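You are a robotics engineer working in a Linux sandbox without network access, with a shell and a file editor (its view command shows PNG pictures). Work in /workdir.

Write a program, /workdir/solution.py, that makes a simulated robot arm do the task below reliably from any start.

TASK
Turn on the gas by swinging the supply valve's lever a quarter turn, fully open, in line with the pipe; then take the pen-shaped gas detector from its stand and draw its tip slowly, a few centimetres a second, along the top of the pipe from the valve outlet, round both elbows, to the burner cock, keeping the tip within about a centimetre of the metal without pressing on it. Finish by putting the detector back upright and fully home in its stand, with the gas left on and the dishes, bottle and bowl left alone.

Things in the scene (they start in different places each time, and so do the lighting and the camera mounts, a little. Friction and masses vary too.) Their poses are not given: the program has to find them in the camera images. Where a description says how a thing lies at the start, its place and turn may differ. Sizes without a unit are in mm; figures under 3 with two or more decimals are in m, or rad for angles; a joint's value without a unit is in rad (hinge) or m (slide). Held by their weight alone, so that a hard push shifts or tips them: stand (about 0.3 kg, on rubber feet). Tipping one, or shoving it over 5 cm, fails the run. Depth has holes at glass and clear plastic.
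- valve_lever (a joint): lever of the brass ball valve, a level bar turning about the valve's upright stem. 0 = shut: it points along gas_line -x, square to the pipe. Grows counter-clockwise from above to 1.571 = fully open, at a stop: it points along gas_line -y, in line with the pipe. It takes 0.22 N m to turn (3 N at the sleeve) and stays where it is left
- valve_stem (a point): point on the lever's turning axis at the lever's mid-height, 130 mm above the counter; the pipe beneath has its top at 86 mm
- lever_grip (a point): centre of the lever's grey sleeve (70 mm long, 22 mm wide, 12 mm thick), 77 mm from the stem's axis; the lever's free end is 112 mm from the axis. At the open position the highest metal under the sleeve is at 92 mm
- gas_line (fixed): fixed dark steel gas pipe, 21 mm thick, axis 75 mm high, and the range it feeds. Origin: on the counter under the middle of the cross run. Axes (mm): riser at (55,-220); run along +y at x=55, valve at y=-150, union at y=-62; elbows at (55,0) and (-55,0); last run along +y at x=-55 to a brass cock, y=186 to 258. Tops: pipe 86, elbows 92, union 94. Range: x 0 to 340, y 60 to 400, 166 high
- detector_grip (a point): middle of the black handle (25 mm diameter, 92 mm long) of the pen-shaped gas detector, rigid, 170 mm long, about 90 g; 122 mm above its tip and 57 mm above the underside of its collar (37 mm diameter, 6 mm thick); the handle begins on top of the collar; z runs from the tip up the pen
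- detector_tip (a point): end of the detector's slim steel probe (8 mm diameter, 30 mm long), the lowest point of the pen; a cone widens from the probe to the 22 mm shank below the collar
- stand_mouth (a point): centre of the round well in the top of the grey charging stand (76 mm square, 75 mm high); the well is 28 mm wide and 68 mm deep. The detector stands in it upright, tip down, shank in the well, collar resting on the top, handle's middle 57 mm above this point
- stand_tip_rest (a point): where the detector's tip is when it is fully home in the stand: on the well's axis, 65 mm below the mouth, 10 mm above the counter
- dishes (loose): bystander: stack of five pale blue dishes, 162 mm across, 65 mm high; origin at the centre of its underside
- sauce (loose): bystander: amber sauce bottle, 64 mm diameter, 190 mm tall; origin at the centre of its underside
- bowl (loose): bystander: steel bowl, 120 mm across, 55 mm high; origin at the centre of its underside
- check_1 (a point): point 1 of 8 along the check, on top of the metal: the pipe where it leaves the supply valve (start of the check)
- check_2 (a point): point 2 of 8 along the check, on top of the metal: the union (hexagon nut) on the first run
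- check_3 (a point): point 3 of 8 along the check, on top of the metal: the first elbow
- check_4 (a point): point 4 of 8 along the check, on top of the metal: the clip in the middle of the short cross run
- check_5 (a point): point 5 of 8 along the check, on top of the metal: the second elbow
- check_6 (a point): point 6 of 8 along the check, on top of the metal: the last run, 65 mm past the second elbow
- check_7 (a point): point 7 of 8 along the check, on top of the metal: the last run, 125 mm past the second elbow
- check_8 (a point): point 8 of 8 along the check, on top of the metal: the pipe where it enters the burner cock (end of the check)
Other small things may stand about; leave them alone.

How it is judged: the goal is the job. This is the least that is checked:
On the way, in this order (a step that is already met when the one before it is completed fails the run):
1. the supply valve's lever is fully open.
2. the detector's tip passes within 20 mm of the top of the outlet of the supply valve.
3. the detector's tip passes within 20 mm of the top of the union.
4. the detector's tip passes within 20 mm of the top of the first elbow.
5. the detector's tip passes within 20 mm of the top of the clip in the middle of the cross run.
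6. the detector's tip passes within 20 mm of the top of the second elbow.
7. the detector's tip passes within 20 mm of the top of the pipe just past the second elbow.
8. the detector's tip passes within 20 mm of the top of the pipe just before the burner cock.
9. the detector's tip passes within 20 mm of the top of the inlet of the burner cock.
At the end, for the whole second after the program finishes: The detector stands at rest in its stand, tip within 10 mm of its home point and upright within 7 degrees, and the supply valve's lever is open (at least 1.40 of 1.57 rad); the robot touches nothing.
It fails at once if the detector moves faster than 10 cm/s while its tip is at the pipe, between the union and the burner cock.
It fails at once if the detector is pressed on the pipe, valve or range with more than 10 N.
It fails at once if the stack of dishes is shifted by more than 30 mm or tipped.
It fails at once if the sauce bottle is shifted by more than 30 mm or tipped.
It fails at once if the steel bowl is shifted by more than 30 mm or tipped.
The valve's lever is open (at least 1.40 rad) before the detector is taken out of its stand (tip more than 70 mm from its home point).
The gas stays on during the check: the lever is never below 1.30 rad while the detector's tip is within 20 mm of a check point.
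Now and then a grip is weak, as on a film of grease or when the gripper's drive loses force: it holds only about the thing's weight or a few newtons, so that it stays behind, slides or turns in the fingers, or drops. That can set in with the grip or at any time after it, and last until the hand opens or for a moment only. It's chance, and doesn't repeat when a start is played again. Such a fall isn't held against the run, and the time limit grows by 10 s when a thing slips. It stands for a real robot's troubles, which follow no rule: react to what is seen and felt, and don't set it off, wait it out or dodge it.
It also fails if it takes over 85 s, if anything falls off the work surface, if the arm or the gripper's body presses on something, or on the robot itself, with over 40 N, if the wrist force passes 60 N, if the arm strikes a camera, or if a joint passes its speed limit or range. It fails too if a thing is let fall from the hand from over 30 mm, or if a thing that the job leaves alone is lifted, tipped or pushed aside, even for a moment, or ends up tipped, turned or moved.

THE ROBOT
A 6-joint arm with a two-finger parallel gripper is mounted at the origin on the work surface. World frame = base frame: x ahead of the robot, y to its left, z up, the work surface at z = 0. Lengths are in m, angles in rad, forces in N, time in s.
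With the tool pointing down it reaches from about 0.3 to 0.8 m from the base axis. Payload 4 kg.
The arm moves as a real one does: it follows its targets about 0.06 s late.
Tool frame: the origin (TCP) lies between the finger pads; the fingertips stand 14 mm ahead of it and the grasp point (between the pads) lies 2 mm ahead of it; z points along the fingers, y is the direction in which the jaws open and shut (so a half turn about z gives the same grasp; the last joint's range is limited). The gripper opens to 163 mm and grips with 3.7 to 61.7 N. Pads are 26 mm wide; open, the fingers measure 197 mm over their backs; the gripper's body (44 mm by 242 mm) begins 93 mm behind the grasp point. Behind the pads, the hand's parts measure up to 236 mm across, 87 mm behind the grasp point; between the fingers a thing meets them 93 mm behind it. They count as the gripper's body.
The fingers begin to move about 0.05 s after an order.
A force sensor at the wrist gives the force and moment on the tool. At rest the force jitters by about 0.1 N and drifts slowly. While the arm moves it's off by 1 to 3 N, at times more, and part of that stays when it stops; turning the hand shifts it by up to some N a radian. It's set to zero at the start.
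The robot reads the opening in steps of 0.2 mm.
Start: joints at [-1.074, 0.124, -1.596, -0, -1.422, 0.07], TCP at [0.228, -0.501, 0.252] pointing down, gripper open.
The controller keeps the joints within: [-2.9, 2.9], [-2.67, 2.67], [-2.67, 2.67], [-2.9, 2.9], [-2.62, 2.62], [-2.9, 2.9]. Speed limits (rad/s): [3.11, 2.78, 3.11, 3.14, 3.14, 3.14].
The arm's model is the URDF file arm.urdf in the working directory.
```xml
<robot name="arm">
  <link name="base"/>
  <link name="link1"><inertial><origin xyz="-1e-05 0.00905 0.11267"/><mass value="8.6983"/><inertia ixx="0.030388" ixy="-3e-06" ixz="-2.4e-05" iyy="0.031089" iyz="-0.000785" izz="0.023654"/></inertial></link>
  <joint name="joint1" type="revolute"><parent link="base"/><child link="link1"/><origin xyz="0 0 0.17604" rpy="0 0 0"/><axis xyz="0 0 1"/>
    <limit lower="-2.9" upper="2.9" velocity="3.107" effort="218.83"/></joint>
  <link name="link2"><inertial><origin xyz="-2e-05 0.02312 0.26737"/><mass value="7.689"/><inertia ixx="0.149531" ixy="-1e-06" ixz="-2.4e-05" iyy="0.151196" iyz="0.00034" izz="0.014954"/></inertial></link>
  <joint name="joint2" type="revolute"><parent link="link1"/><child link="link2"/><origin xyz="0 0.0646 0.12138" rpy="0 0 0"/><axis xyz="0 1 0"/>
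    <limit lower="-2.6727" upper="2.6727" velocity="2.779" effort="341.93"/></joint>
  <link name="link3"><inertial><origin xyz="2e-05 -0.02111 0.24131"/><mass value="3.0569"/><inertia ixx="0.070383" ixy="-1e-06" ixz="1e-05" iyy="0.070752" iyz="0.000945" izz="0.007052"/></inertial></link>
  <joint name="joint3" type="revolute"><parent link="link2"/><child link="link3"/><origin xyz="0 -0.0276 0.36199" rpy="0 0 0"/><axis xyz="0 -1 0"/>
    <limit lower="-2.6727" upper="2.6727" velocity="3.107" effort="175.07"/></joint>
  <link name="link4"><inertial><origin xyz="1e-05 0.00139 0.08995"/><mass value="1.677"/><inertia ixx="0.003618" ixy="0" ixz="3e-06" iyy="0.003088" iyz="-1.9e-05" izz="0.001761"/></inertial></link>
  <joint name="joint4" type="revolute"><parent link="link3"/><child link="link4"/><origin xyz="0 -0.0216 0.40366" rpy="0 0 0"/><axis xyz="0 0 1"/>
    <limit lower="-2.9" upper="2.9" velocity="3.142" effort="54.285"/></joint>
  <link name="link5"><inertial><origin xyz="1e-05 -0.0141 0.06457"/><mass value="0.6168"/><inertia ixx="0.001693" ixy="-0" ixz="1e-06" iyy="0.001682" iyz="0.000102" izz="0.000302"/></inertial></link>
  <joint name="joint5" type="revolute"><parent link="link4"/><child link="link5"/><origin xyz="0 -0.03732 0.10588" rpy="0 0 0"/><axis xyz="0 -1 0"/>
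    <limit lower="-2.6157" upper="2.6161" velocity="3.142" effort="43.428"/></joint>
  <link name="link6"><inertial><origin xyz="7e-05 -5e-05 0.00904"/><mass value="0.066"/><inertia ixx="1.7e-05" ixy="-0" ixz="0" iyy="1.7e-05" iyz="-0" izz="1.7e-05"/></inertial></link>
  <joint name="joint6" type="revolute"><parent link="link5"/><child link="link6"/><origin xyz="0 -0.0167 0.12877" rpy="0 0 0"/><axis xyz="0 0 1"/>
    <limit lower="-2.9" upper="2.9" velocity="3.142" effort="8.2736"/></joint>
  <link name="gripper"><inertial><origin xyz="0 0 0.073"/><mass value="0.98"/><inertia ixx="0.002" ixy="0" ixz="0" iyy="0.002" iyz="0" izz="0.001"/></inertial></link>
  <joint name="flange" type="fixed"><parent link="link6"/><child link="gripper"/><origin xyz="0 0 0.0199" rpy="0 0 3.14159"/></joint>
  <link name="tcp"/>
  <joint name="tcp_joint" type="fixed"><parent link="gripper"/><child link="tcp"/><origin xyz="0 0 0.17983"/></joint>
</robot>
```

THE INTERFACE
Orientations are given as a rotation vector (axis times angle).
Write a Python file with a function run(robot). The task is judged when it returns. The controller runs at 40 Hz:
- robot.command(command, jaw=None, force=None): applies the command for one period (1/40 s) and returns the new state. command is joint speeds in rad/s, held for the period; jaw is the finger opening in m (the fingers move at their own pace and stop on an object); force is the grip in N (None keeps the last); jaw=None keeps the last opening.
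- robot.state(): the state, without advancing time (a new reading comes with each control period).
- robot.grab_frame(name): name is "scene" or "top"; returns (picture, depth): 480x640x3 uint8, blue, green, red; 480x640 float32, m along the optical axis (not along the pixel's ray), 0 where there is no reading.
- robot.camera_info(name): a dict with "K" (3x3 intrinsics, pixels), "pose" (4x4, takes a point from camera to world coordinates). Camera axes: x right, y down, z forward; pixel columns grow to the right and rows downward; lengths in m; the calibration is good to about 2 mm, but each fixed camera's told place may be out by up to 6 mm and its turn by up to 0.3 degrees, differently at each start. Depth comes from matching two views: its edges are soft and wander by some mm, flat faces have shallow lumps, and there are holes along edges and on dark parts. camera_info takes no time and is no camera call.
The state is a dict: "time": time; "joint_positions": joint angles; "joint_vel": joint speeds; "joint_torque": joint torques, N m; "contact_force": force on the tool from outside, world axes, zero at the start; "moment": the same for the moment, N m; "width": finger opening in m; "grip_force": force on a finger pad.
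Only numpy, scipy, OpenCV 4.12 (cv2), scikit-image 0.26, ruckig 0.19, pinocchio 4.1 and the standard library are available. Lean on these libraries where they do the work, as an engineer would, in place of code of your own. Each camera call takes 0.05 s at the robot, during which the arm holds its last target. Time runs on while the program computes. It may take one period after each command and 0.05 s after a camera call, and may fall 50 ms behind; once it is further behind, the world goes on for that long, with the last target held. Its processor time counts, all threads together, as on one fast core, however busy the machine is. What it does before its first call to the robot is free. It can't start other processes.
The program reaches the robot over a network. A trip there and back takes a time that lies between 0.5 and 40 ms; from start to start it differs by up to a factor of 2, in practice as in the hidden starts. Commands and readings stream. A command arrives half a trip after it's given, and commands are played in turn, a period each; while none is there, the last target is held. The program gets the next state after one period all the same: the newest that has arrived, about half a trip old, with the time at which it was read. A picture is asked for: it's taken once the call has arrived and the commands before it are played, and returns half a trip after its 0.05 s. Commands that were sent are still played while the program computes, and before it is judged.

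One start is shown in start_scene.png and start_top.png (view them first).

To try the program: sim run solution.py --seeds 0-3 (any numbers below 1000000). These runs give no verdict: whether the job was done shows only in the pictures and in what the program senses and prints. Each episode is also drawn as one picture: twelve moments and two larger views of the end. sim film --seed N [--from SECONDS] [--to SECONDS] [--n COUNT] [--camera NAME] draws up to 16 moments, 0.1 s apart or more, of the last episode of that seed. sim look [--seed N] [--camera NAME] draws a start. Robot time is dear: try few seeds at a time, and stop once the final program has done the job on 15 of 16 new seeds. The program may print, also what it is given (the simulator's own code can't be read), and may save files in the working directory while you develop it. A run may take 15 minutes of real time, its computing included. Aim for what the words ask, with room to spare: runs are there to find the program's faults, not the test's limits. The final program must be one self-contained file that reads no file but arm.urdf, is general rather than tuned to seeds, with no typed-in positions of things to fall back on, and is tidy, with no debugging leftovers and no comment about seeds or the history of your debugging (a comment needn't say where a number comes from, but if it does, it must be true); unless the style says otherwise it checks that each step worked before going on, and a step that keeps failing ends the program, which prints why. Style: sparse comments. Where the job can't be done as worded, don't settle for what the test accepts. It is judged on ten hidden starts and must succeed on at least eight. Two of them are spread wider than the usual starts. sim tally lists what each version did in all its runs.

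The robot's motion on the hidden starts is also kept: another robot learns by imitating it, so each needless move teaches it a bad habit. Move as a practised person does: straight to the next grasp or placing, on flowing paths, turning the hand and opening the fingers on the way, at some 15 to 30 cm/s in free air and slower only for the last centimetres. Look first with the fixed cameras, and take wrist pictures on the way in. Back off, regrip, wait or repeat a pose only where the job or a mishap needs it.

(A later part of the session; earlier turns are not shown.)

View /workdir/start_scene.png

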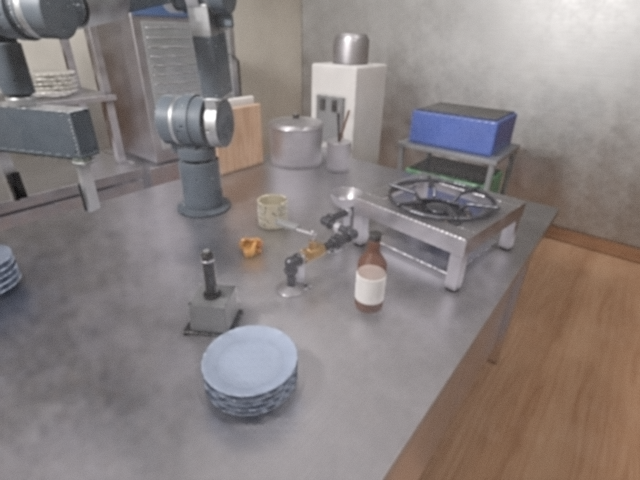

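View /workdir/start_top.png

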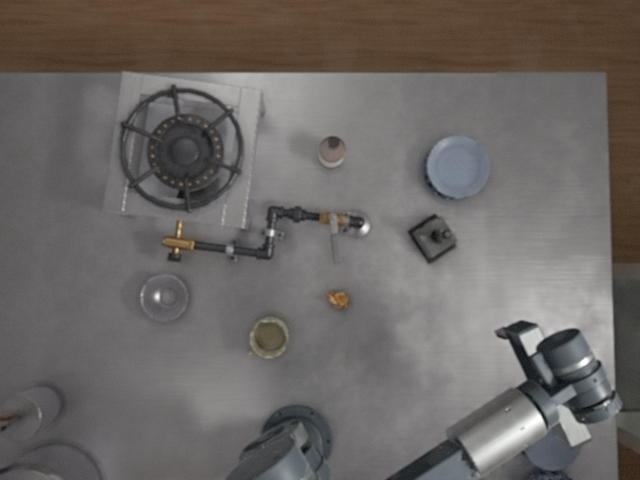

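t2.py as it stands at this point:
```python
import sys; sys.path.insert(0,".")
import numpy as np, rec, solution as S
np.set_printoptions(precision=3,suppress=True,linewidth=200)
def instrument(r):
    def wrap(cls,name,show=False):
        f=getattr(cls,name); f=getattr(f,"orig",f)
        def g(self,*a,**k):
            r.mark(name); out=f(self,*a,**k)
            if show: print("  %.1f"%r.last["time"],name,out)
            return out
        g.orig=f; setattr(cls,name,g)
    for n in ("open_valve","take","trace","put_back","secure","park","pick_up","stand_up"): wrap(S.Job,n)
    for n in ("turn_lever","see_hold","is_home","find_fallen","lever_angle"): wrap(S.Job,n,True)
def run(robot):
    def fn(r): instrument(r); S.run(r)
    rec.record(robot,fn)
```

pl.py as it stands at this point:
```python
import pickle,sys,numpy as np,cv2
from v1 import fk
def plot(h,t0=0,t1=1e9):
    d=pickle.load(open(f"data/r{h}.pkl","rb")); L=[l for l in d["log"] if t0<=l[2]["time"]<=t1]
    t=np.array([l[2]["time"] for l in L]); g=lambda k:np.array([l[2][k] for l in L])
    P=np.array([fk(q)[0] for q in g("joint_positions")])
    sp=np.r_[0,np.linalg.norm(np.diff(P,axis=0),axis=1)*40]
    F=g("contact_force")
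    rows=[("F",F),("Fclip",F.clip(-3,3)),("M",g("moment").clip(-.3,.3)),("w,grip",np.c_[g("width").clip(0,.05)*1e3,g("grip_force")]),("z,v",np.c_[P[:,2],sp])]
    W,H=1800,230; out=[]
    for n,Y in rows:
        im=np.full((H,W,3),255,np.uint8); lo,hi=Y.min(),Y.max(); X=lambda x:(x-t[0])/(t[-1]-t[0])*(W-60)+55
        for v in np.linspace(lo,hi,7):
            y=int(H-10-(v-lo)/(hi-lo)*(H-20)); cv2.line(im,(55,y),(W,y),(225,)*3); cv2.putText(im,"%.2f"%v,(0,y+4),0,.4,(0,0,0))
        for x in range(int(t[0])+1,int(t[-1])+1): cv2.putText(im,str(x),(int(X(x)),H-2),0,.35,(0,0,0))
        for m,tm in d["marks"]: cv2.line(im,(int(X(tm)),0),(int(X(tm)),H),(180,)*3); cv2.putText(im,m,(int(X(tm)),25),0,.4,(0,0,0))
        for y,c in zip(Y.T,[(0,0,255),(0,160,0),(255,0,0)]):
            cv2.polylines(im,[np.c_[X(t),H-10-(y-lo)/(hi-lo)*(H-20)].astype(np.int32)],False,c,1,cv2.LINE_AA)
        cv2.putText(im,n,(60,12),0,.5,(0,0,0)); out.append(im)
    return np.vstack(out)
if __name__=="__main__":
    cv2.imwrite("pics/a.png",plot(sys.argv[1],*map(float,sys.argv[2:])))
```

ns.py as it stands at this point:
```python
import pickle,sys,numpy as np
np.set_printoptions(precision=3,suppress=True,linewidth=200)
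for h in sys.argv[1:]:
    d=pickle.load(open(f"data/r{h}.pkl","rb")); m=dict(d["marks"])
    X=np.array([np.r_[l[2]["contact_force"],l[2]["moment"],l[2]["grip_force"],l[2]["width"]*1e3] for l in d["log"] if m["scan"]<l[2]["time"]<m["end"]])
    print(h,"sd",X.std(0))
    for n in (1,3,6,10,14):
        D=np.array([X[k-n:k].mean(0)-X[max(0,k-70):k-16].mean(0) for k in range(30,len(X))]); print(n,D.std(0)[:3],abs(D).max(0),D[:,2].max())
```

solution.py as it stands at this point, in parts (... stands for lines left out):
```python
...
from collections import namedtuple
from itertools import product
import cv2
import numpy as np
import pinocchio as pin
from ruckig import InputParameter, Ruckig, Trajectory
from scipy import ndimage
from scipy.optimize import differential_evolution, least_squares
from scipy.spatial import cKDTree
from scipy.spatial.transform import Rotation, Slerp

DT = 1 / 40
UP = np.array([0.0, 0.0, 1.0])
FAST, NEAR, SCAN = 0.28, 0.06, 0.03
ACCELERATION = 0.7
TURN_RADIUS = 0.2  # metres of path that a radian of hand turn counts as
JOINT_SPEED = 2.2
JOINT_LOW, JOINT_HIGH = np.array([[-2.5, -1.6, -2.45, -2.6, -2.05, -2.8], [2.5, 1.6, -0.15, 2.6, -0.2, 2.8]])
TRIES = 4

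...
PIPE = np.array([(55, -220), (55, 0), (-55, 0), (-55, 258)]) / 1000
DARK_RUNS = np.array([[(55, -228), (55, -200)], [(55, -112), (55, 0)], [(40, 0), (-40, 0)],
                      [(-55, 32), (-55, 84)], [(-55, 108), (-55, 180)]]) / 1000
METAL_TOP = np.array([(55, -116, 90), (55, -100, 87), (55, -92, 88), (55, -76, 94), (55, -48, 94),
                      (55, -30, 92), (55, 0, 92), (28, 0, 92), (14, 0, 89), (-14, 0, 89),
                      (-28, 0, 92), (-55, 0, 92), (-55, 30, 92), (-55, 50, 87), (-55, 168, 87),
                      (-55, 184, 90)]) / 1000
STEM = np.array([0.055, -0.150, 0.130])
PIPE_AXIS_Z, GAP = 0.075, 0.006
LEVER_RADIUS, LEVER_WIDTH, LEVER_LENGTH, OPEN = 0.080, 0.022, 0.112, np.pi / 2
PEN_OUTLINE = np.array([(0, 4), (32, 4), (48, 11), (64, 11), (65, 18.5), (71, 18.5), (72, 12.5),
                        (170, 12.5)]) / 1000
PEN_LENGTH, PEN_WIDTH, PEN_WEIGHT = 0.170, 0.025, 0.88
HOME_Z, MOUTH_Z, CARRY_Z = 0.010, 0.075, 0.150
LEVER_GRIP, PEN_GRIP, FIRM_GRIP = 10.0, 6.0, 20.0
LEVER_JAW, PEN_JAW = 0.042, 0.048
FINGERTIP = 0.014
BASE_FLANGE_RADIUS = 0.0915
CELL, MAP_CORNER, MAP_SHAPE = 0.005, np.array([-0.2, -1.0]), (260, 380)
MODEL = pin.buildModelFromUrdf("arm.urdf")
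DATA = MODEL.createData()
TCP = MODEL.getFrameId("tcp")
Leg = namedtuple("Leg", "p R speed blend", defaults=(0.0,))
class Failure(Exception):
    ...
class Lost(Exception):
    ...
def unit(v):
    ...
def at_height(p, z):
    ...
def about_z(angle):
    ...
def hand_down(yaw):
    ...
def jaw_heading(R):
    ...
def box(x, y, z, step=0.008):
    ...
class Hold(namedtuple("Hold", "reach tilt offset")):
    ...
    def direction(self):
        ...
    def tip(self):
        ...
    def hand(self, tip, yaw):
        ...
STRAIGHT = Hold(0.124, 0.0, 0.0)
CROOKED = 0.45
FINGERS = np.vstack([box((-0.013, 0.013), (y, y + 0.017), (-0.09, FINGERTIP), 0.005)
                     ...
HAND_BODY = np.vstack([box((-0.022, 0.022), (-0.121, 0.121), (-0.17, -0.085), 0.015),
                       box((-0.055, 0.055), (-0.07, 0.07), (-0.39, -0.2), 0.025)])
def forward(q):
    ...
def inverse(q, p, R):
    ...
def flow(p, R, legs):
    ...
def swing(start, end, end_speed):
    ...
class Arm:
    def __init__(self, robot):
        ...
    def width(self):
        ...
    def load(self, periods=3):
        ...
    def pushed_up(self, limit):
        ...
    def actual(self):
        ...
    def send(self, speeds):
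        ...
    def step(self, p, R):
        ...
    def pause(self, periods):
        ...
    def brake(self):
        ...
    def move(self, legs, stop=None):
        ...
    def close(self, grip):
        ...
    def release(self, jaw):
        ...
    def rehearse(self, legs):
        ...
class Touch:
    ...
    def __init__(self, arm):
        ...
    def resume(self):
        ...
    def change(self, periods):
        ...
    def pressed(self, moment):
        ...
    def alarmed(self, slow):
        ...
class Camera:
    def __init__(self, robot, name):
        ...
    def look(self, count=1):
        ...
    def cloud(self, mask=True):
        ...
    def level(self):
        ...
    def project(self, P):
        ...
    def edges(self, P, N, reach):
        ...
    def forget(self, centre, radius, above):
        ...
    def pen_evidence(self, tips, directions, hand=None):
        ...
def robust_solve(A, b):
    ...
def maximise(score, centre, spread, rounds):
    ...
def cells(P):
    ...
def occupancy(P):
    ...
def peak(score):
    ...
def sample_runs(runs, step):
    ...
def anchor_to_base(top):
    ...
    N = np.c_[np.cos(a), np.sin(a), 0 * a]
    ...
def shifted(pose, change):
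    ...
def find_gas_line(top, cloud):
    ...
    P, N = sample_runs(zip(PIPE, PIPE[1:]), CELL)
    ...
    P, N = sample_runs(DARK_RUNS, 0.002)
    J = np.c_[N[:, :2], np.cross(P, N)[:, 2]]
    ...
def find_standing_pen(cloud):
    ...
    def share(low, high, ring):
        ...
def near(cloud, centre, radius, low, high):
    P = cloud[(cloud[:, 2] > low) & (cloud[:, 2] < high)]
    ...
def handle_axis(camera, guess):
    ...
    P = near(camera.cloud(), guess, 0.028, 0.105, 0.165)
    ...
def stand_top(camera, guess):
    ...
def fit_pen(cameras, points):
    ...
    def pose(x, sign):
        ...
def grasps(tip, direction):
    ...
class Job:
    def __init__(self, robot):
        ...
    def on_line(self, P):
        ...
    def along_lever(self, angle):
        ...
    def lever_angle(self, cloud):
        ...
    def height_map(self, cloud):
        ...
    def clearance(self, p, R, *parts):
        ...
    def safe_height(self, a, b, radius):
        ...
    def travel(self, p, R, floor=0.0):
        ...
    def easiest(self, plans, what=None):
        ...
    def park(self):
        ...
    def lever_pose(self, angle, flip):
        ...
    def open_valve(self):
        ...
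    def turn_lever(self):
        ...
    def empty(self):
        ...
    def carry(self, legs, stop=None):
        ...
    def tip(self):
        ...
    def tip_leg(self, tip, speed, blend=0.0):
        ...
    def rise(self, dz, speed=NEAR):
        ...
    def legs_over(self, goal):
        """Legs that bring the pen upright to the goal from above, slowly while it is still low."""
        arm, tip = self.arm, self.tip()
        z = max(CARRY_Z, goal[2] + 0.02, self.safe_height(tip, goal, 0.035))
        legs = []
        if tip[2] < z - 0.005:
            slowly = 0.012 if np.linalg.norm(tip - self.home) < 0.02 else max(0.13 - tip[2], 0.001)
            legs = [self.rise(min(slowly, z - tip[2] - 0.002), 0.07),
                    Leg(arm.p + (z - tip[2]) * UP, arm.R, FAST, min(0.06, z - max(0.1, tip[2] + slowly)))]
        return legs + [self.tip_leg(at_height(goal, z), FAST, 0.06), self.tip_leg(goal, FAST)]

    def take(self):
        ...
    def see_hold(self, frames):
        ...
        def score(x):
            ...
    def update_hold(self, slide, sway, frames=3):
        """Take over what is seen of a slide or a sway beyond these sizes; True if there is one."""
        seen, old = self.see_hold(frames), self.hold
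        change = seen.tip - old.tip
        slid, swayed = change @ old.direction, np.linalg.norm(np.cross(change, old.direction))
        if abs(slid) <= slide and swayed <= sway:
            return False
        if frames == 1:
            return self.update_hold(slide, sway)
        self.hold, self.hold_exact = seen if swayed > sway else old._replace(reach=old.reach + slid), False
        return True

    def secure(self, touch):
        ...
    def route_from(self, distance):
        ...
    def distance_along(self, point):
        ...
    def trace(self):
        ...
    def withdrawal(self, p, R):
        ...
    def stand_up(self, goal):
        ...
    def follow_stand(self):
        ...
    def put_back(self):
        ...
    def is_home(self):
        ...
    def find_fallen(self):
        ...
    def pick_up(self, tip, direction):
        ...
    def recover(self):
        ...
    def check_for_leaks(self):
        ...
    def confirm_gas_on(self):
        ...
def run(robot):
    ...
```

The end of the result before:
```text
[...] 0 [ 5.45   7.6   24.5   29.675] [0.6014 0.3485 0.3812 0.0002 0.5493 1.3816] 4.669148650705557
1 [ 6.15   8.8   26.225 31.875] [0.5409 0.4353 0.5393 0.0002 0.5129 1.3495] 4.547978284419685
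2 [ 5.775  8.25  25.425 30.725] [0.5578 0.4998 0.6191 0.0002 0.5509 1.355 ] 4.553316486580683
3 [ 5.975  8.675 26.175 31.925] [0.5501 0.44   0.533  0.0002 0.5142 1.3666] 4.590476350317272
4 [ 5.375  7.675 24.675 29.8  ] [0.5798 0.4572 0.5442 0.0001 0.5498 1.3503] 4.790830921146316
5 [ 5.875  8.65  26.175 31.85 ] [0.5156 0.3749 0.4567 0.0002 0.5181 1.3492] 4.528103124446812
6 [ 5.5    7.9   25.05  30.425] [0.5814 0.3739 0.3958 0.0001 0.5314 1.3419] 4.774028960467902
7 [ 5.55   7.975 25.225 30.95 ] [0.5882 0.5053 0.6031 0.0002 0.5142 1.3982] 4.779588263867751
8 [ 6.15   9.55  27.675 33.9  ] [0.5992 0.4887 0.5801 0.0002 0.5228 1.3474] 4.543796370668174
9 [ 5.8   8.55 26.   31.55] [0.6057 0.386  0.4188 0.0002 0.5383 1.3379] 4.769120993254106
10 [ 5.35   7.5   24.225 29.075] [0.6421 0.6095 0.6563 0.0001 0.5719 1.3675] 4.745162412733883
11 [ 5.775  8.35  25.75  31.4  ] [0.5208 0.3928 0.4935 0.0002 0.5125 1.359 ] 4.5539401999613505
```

```bash
cd /workdir; sed -i 's/if abs(slid) <= slide and swayed <= sway:/if -2 * slide <= slid <= slide and swayed <= sway:/' solution.py; sim run t2.py --seeds 2-5
```

```text
seed 2: ran (33.59 s, 0.56 s of it while the program computed)
  peaks (forces smoothed over 0.04 s; joint_speed as a share of its limit): {'wrist_N': 20.4, 'joint_speed': 0.43}
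  printed:
      0.0 lever_angle 0.15703971809389447
      6.5 turn_lever True
      11.5 see_hold Hold(reach=np.float64(0.1234167613273521), tilt=np.float64(-0.005050025196985386), offset=np.float64(0.0021813195582378064))
      31.9 is_home True
      31.9 lever_angle 1.5824143588327497
    done: gas on, pipe checked, detector home
    rec 17927 t 31.8667 [('lever_angle', 0.0), ('open_valve', 1.0167), ('turn_lever', 4.0667), ('take', 6.4667), ('trace', 9.0167), ('see_hold', 11.4417), ('put_back', 26.3667), ('is_home', 31.8667), ('lever_angle', 31.8667)]
seed 3: ran (34.93 s, 0.65 s of it while the program computed)
  peaks (forces smoothed over 0.04 s; joint_speed as a share of its limit): {'wrist_N': 23.14, 'joint_speed': 0.43}
  printed:
      0.0 lever_angle 0.061004957156261995
      6.7 turn_lever True
      12.3 see_hold Hold(reach=np.float64(0.11903389442285217), tilt=np.float64(0.0036296915252118644), offset=np.float64(0.001091438758213479))
      33.1 is_home True
      33.1 lever_angle 1.5928930187732369
    done: gas on, pipe checked, detector home
    rec 91022 t 33.1167 [('lever_angle', 0.0), ('open_valve', 1.0417), ('turn_lever', 4.2167), ('take', 6.7167), ('trace', 9.5167), ('see_hold', 12.2667), ('put_back', 27.1917), ('is_home', 33.1167), ('lever_angle', 33.1167)]
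seed 4: ran (32.62 s, 0.36 s of it while the program computed)
  peaks (forces smoothed over 0.04 s; joint_speed as a share of its limit): {'wrist_N': 18.87, 'joint_speed': 0.42}
  printed:
      0.0 lever_angle 0.1825503382407167
      6.0 turn_lever True
      10.7 see_hold Hold(reach=np.float64(0.12259688154265797), tilt=np.float64(-0.0028126188790988382), offset=np.float64(-0.00022715271784765846))
      30.9 is_home True
      30.9 lever_angle 1.5944139273907483
    done: gas on, pipe checked, detector home
    rec 23722 t 30.8667 [('lever_angle', 0.0), ('open_valve', 0.8167), ('turn_lever', 3.5167), ('take', 5.9667), ('trace', 8.3667), ('see_hold', 10.6167), ('put_back', 25.5417), ('is_home', 30.8667), ('lever_angle', 30.8667)]
seed 5: ran (34.93 s, 0.48 s of it while the program computed)
  peaks (forces smoothed over 0.04 s; joint_speed as a share of its limit): {'wrist_N': 21.66, 'joint_speed': 0.42}
  printed:
      0.0 lever_angle 0.03482363528503124
      6.4 turn_lever True
      12.1 see_hold Hold(reach=np.float64(0.12138576705871577), tilt=np.float64(0.042003778883579534), offset=np.float64(-0.002609621766634195))
      21.4 see_hold Hold(reach=np.float64(0.12419815192019606), tilt=np.float64(-0.08021583351124095), offset=np.float64(0.0022768541503210703))
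      33.1 is_home True
      33.1 lever_angle 1.5620685454127088
    done: gas on, pipe checked, detector home
    rec 80132 t 33.0833 [('lever_angle', 0.0), ('open_valve', 0.8083), ('turn_lever', 3.8583), ('take', 6.3583), ('trace', 9.2333), ('see_hold', 12.0083), ('see_hold', 21.35), ('put_back', 27.2333), ('is_home', 33.0833), ('lever_angle', 33.0833)]
seed 2 drawn, picture: /workdir/pics/film_18_2.png
seed 3 drawn, picture: /workdir/pics/film_18_3.png
seed 4 drawn, picture: /workdir/pics/film_18_4.png
seed 5 drawn, picture: /workdir/pics/film_18_5.png
4 run
```

```bash
cd /workdir; python pl.py 80132; cp pics/a.png pics/b.png; python pl.py 91022 3.5 13; python ns.py 2>/dev/null; sim film --seed 5 --from 12.5 --to 27 --n 12
```

View /workdir/pics/b.png

View /workdir/pics/a.png

```text
picture: /workdir/pics/part_0_5.png
```

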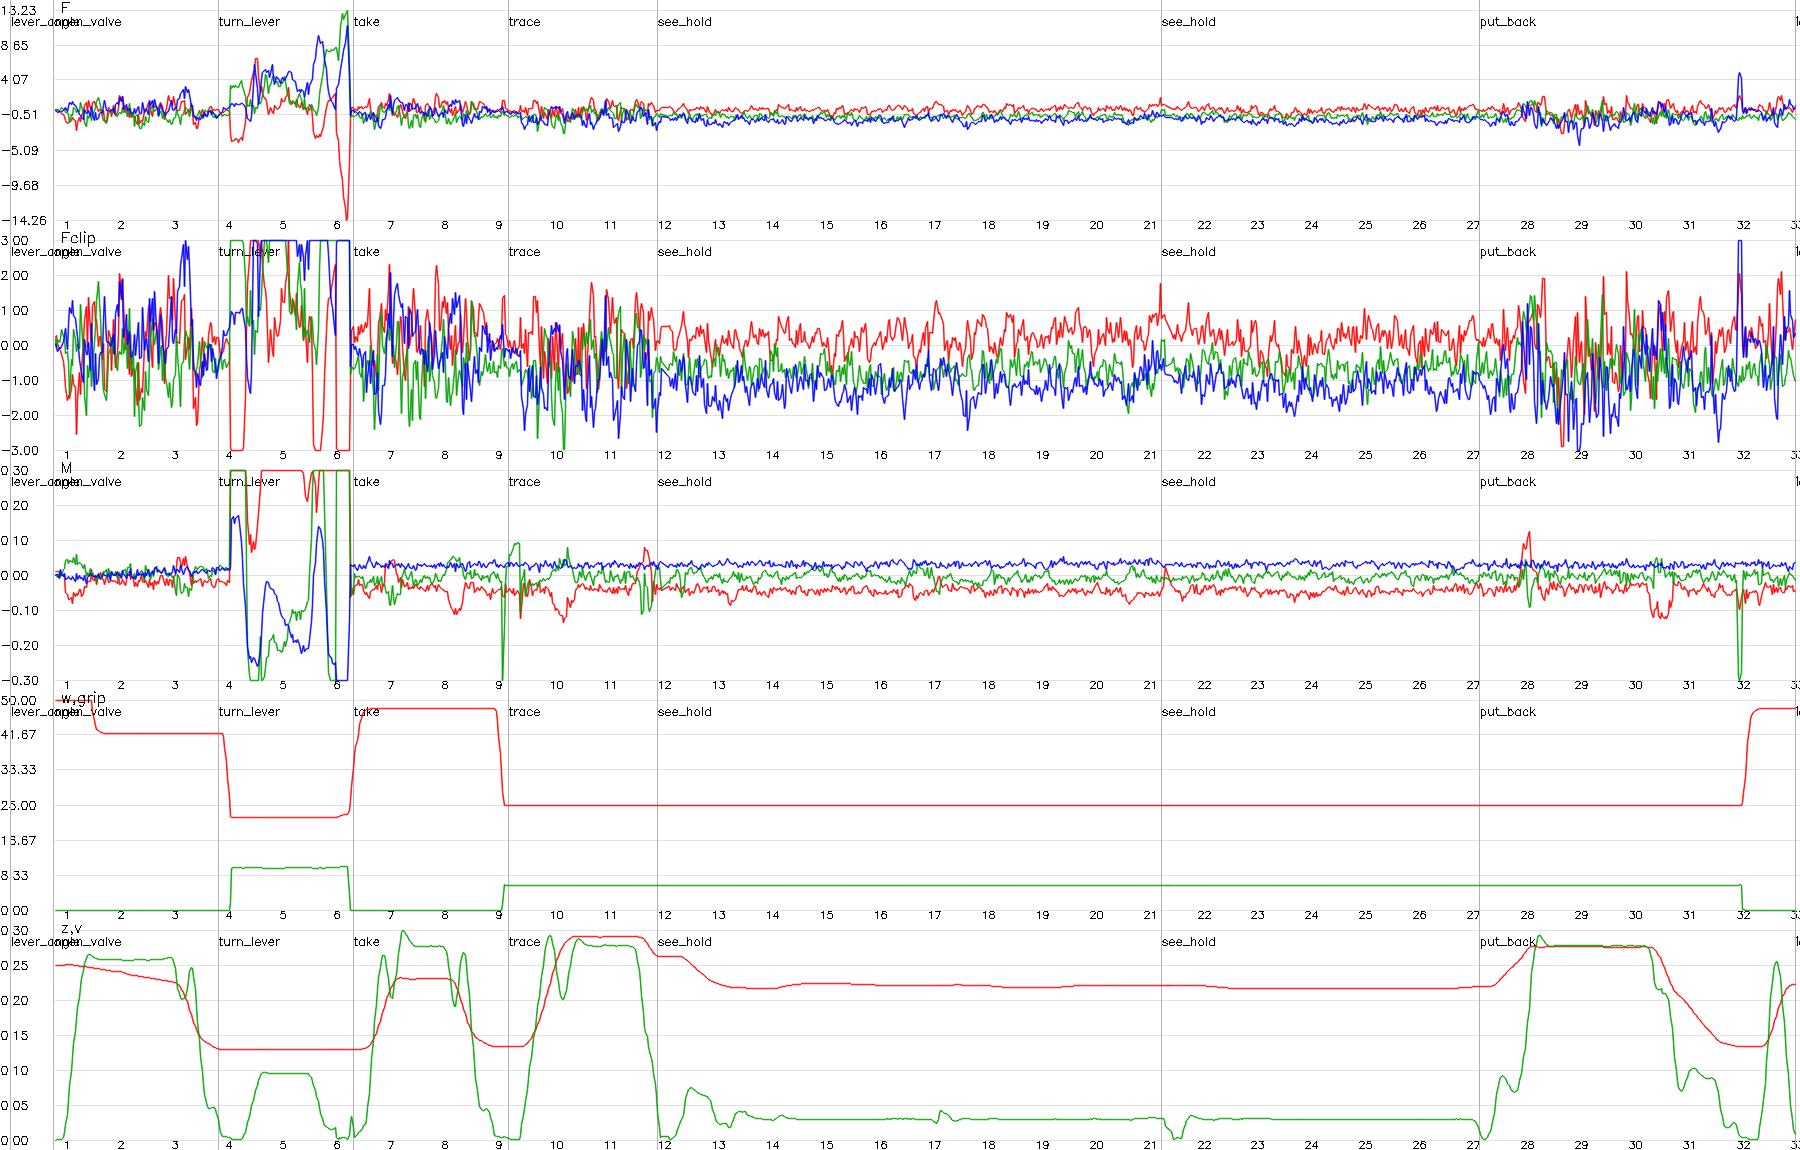

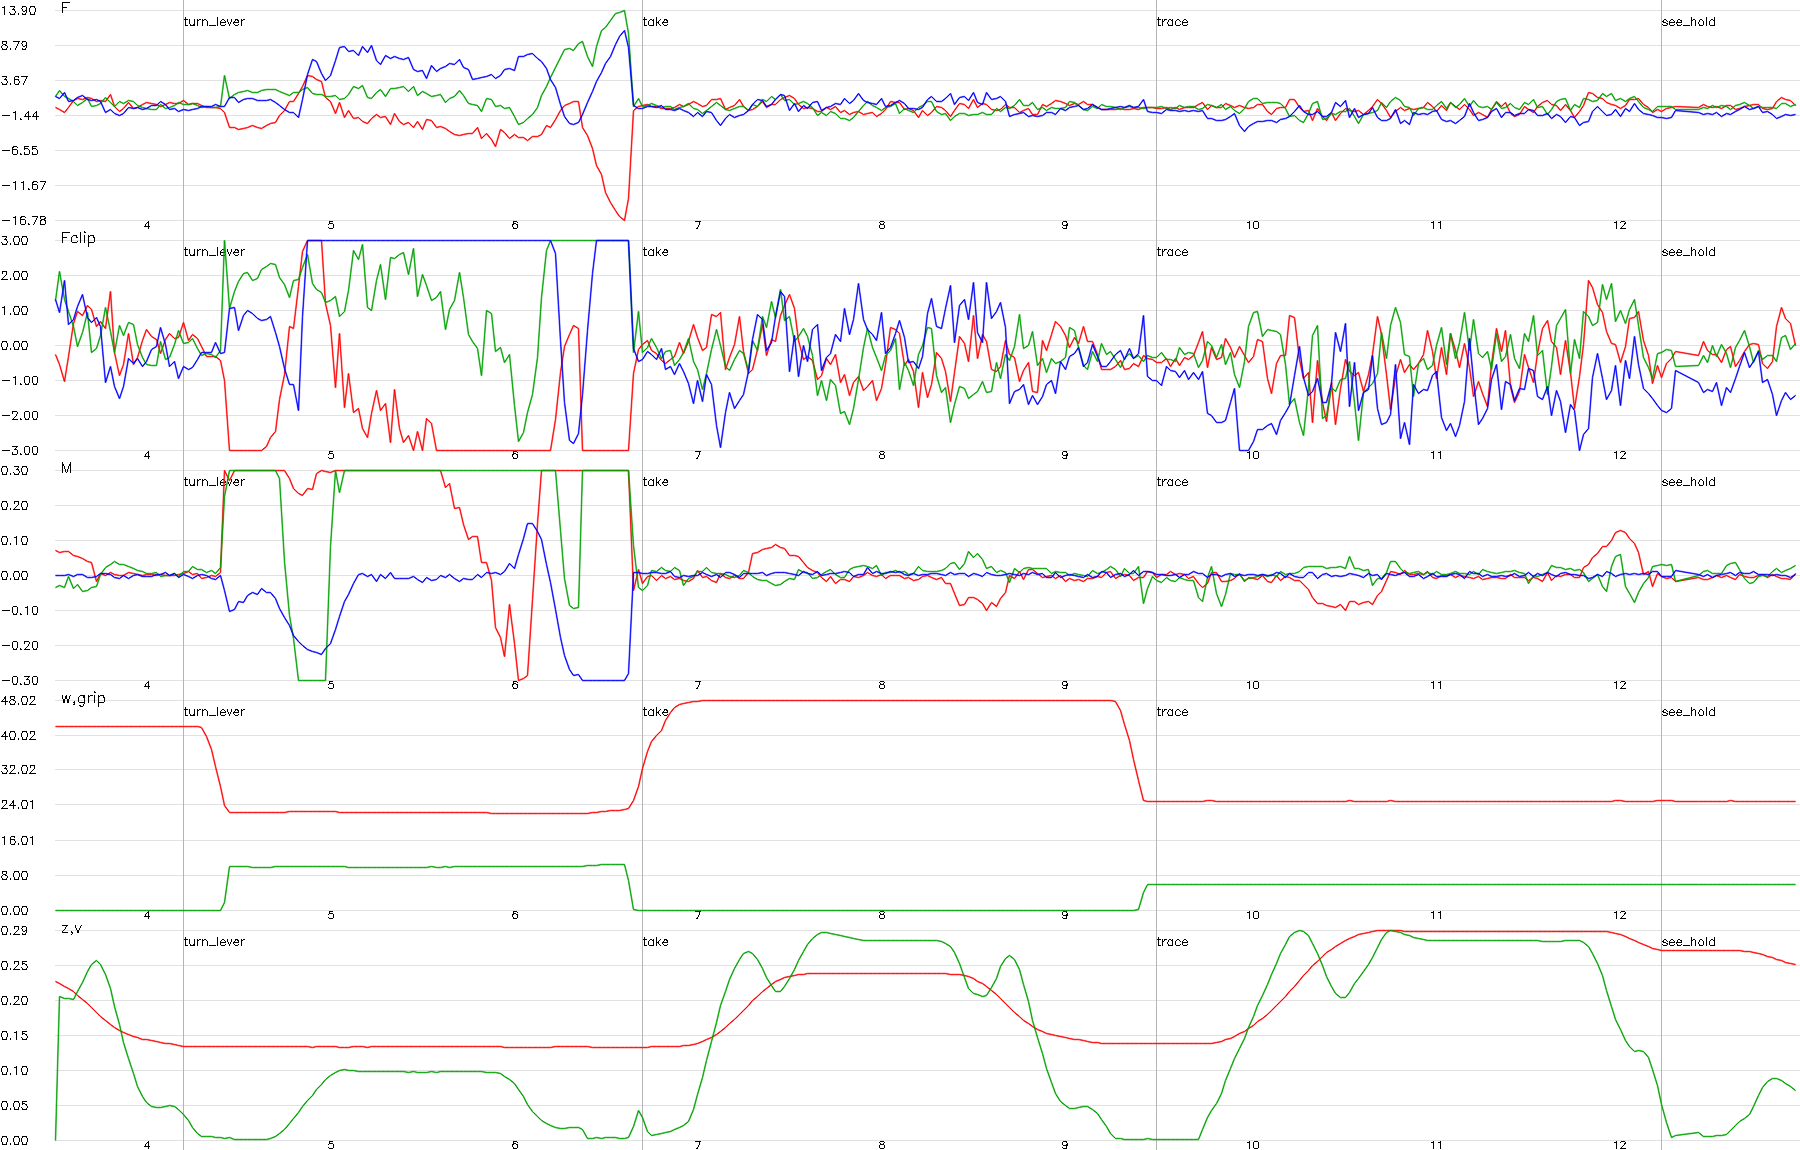

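```bash
cd /workdir; python - <<'E'
s=open("solution.py").read()
s=s.replace("FAST, NEAR, SCAN = 0.28, 0.06, 0.03","FAST, NEAR, SCAN = 0.28, 0.05, 0.03").replace("z - tip[2] - 0.002), 0.07)","z - tip[2] - 0.002))").replace("slowly = 0.012 if","slowly = 0.006 if")
open("solution.py","w").write(s)
E
cat > t3.py <<'E'
import sys,json; sys.path.insert(0,".")
import numpy as np, rec, t2, solution as S
IDS=[63151,97526,17927,91022,23722,80132,89479,30820,18374,27983,92029,1807]
class Loose:
    """Test harness: eases the fingers until they barely hold, for a while or until the program opens them."""
    def __init__(s,r,phase,delay,length,force): s.r=r; s.a=(phase,delay,length,force); s.on=None; s.done=False; s.jaw=None
    def __getattr__(s,n): return getattr(s.r,n)
    def command(s,c,jaw=None,force=None):
        phase,delay,length,F=s.a; st=s.r.last; t=st["time"]; t0=[m[1] for m in s.r.marks if m[0]==phase]
        if not s.done and s.on is None and t0 and t>=t0[0]+delay:
            s.on=t; s.g=st["grip_force"]; s.w=st["width"]; s.jaw=s.w+(.0006 if F==0 else -.0002); s.r.mark("LOOSE"); print("  %.1f LOOSE"%t)
        if s.on is not None and not s.done:
            if t-s.on>length or jaw>.03 or st["width"]<s.w-.002: s.done=True; s.r.mark("FIRM"); print("  %.1f FIRM"%t)
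            else:
                if F: s.jaw+=np.clip((st["grip_force"]-F)*4e-5,-1e-4,6e-5)-(2e-4 if st["grip_force"]<.01 and st["width"]<s.w-.0003 else 0)
                out=dict(s.r.command(c,jaw=s.jaw,force=force)); out["grip_force"]=s.g; return out
        return s.r.command(c,jaw=jaw,force=force)
def run(robot):
    h=int(abs(np.array(robot.camera_info("top")["pose"])).sum()*1e6)%100000
    sc=json.load(open("scen.json"))[str(IDS.index(h))]; print("scenario",sc)
    def fn(r): t2.instrument(r); S.run(Loose(r,*sc))
    rec.record(robot,fn)
E
echo '{"6":["trace",0,1.1,0],"7":["trace",1.6,0.4,0],"8":["trace",5,99,0.35]}' > scen.json; sim run t3.py --seeds 6-8 | sed 's/np.float64//g'
```

```text
seed 6: ran (37.61 s, 0.65 s of it while the program computed)
  peaks (forces smoothed over 0.04 s; joint_speed as a share of its limit): {'wrist_N': 16.48, 'joint_speed': 0.42}
  printed:
    scenario ['trace', 0, 1.1, 0]
      0.0 lever_angle 0.2832956669453863
      6.1 turn_lever True
      8.6 LOOSE
      9.7 FIRM
    the detector is not in the hand
      10.5 is_home True
      15.1 see_hold Hold(reach=(0.12168793907141982), tilt=(0.013545375296536433), offset=(0.003830808064828326))
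      35.8 is_home True
      35.8 lever_angle 1.6075242075911802
    done: gas on, pipe checked, detector home
    rec 89479 t 35.7833 [('lever_angle', 0.0), ('open_valve', 0.8583), ('turn_lever', 3.8083), ('take', 6.0833), ('trace', 8.6083), ('LOOSE', 8.6083), ('FIRM', 9.7333), ('is_home', 10.4583), ('take', 10.4583), ('trace', 12.675), ('see_hold', 15.05), ('put_back', 30.0833), ('is_home', 35.7833), ('lever_angle', 35.7833)]
seed 7: ran (17.5 s, 0.91 s of it while the program computed)
  peaks (forces smoothed over 0.04 s; joint_speed as a share of its limit): {'wrist_N': 16.88, 'joint_speed': 0.44}
  printed:
    scenario ['trace', 1.6, 0.4, 0]
      0.0 lever_angle 0.09483815827237775
      6.3 turn_lever True
      10.5 LOOSE
      10.9 FIRM
    the detector is not in the hand
      11.5 is_home False
      15.0 is_home False
      15.0 find_fallen (array([ 0.438, -0.15 ,  0.018]), array([-0.305, -0.951,  0.042]))
    stopped: the fallen detector lies where the hand cannot grip it
    rec 30820 t 14.9917 [('lever_angle', 0.0), ('open_valve', 0.9333), ('turn_lever', 3.7833), ('take', 6.3083), ('trace', 8.8833), ('LOOSE', 10.4833), ('FIRM', 10.8833), ('is_home', 11.5333), ('park', 11.5333), ('is_home', 14.9917), ('find_fallen', 14.9917), ('pick_up', 14.9917)]
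seed 8: stopped at 25.72 s: the program stopped with an error, or used up its computing time (25.72 s, 1.15 s of it while the program computed)
  peaks (forces smoothed over 0.04 s; joint_speed as a share of its limit): {'wrist_N': 21.76, 'joint_speed': 0.42}
  printed:
    Traceback (most recent call last):
      File "/workdir/t3.py", line 22, in run
        rec.record(robot,fn)
        ~~~~~~~~~~^^^^^^^^^^
      File "/workdir/rec.py", line 18, in record
        pickle.dump(dict(log=r.log,frames=r.frames,marks=r.marks,info=info),open(f"data/r{h}.pkl","wb"))
        ~~~~~~~~~~~^^^^^^^^^^^^^^^^^^^^^^^^^^^^^^^^^^^^^^^^^^^^^^^^^^^^^^^^^^^^^^^^^^^^^^^^^^^^^^^^^^^^^
    OSError: [Errno 27] File too large
    scenario ['trace', 5, 99, 0.35]
      0.0 lever_angle 0.19826585831083382
      6.8 turn_lever True
      13.8 see_hold Hold(reach=(0.12078489842423853), tilt=(0.10312801433183738), offset=(-0.006132640715913514))
      15.3 LOOSE
      16.1 see_hold Hold(reach=(0.12779203150787127), tilt=(-0.20429581607727665), offset=(0.00991855870238808))
      16.2 see_hold Hold(reach=(0.12447833566367784), tilt=0.0, offset=0.0)
      17.0 see_hold Hold(reach=(0.12447833566367784), tilt=0.0, offset=0.0)
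    the detector's tip has met the pipe
      17.2 see_hold Hold(reach=(0.12447833566367784), tilt=0.0, offset=0.0)
      18.2 see_hold Hold(reach=(0.12447833566367784), tilt=0.0, offset=0.0)
      19.3 see_hold Hold(reach=(0.12447833566367784), tilt=0.0, offset=0.0)
    the detector's tip has met the pipe
      19.3 FIRM
      19.5 see_hold Hold(reach=(0.12447833566367784), tilt=0.0, offset=0.0)
    the detector is not in the hand
      20.3 is_home False
      24.5 is_home False
      24.5 find_fallen None
    stopped: the detector cannot be seen anywhere
    rec 18374 t 24.4833 [('lever_angle', 0.0), ('open_valve', 0.9), ('turn_lever', 4.375), ('take', 6.825), ('trace', 10.35), ('see_hold', 13.7), ('LOOSE', 15.35), ('see_hold', 15.975), ('see_hold', 16.05), ('see_hold', 16.9333), ('see_hold', 17.0083), ('secure', 17.1833), ('see_hold', 18.1667), ('see_hold', 19.25), ('see_hold', 19.325), ('FIRM', 19.325), ('secure', 19.4917), ('is_home', 20.275), ('park', 20.275), ('is_home', 24.4833), ('find_fallen', 24.4833)]
seed 6 drawn, picture: /workdir/pics/film_21_6.png
seed 7 drawn, picture: /workdir/pics/film_21_7.png
seed 8 drawn, picture: /workdir/pics/film_21_8.png
3 run
```

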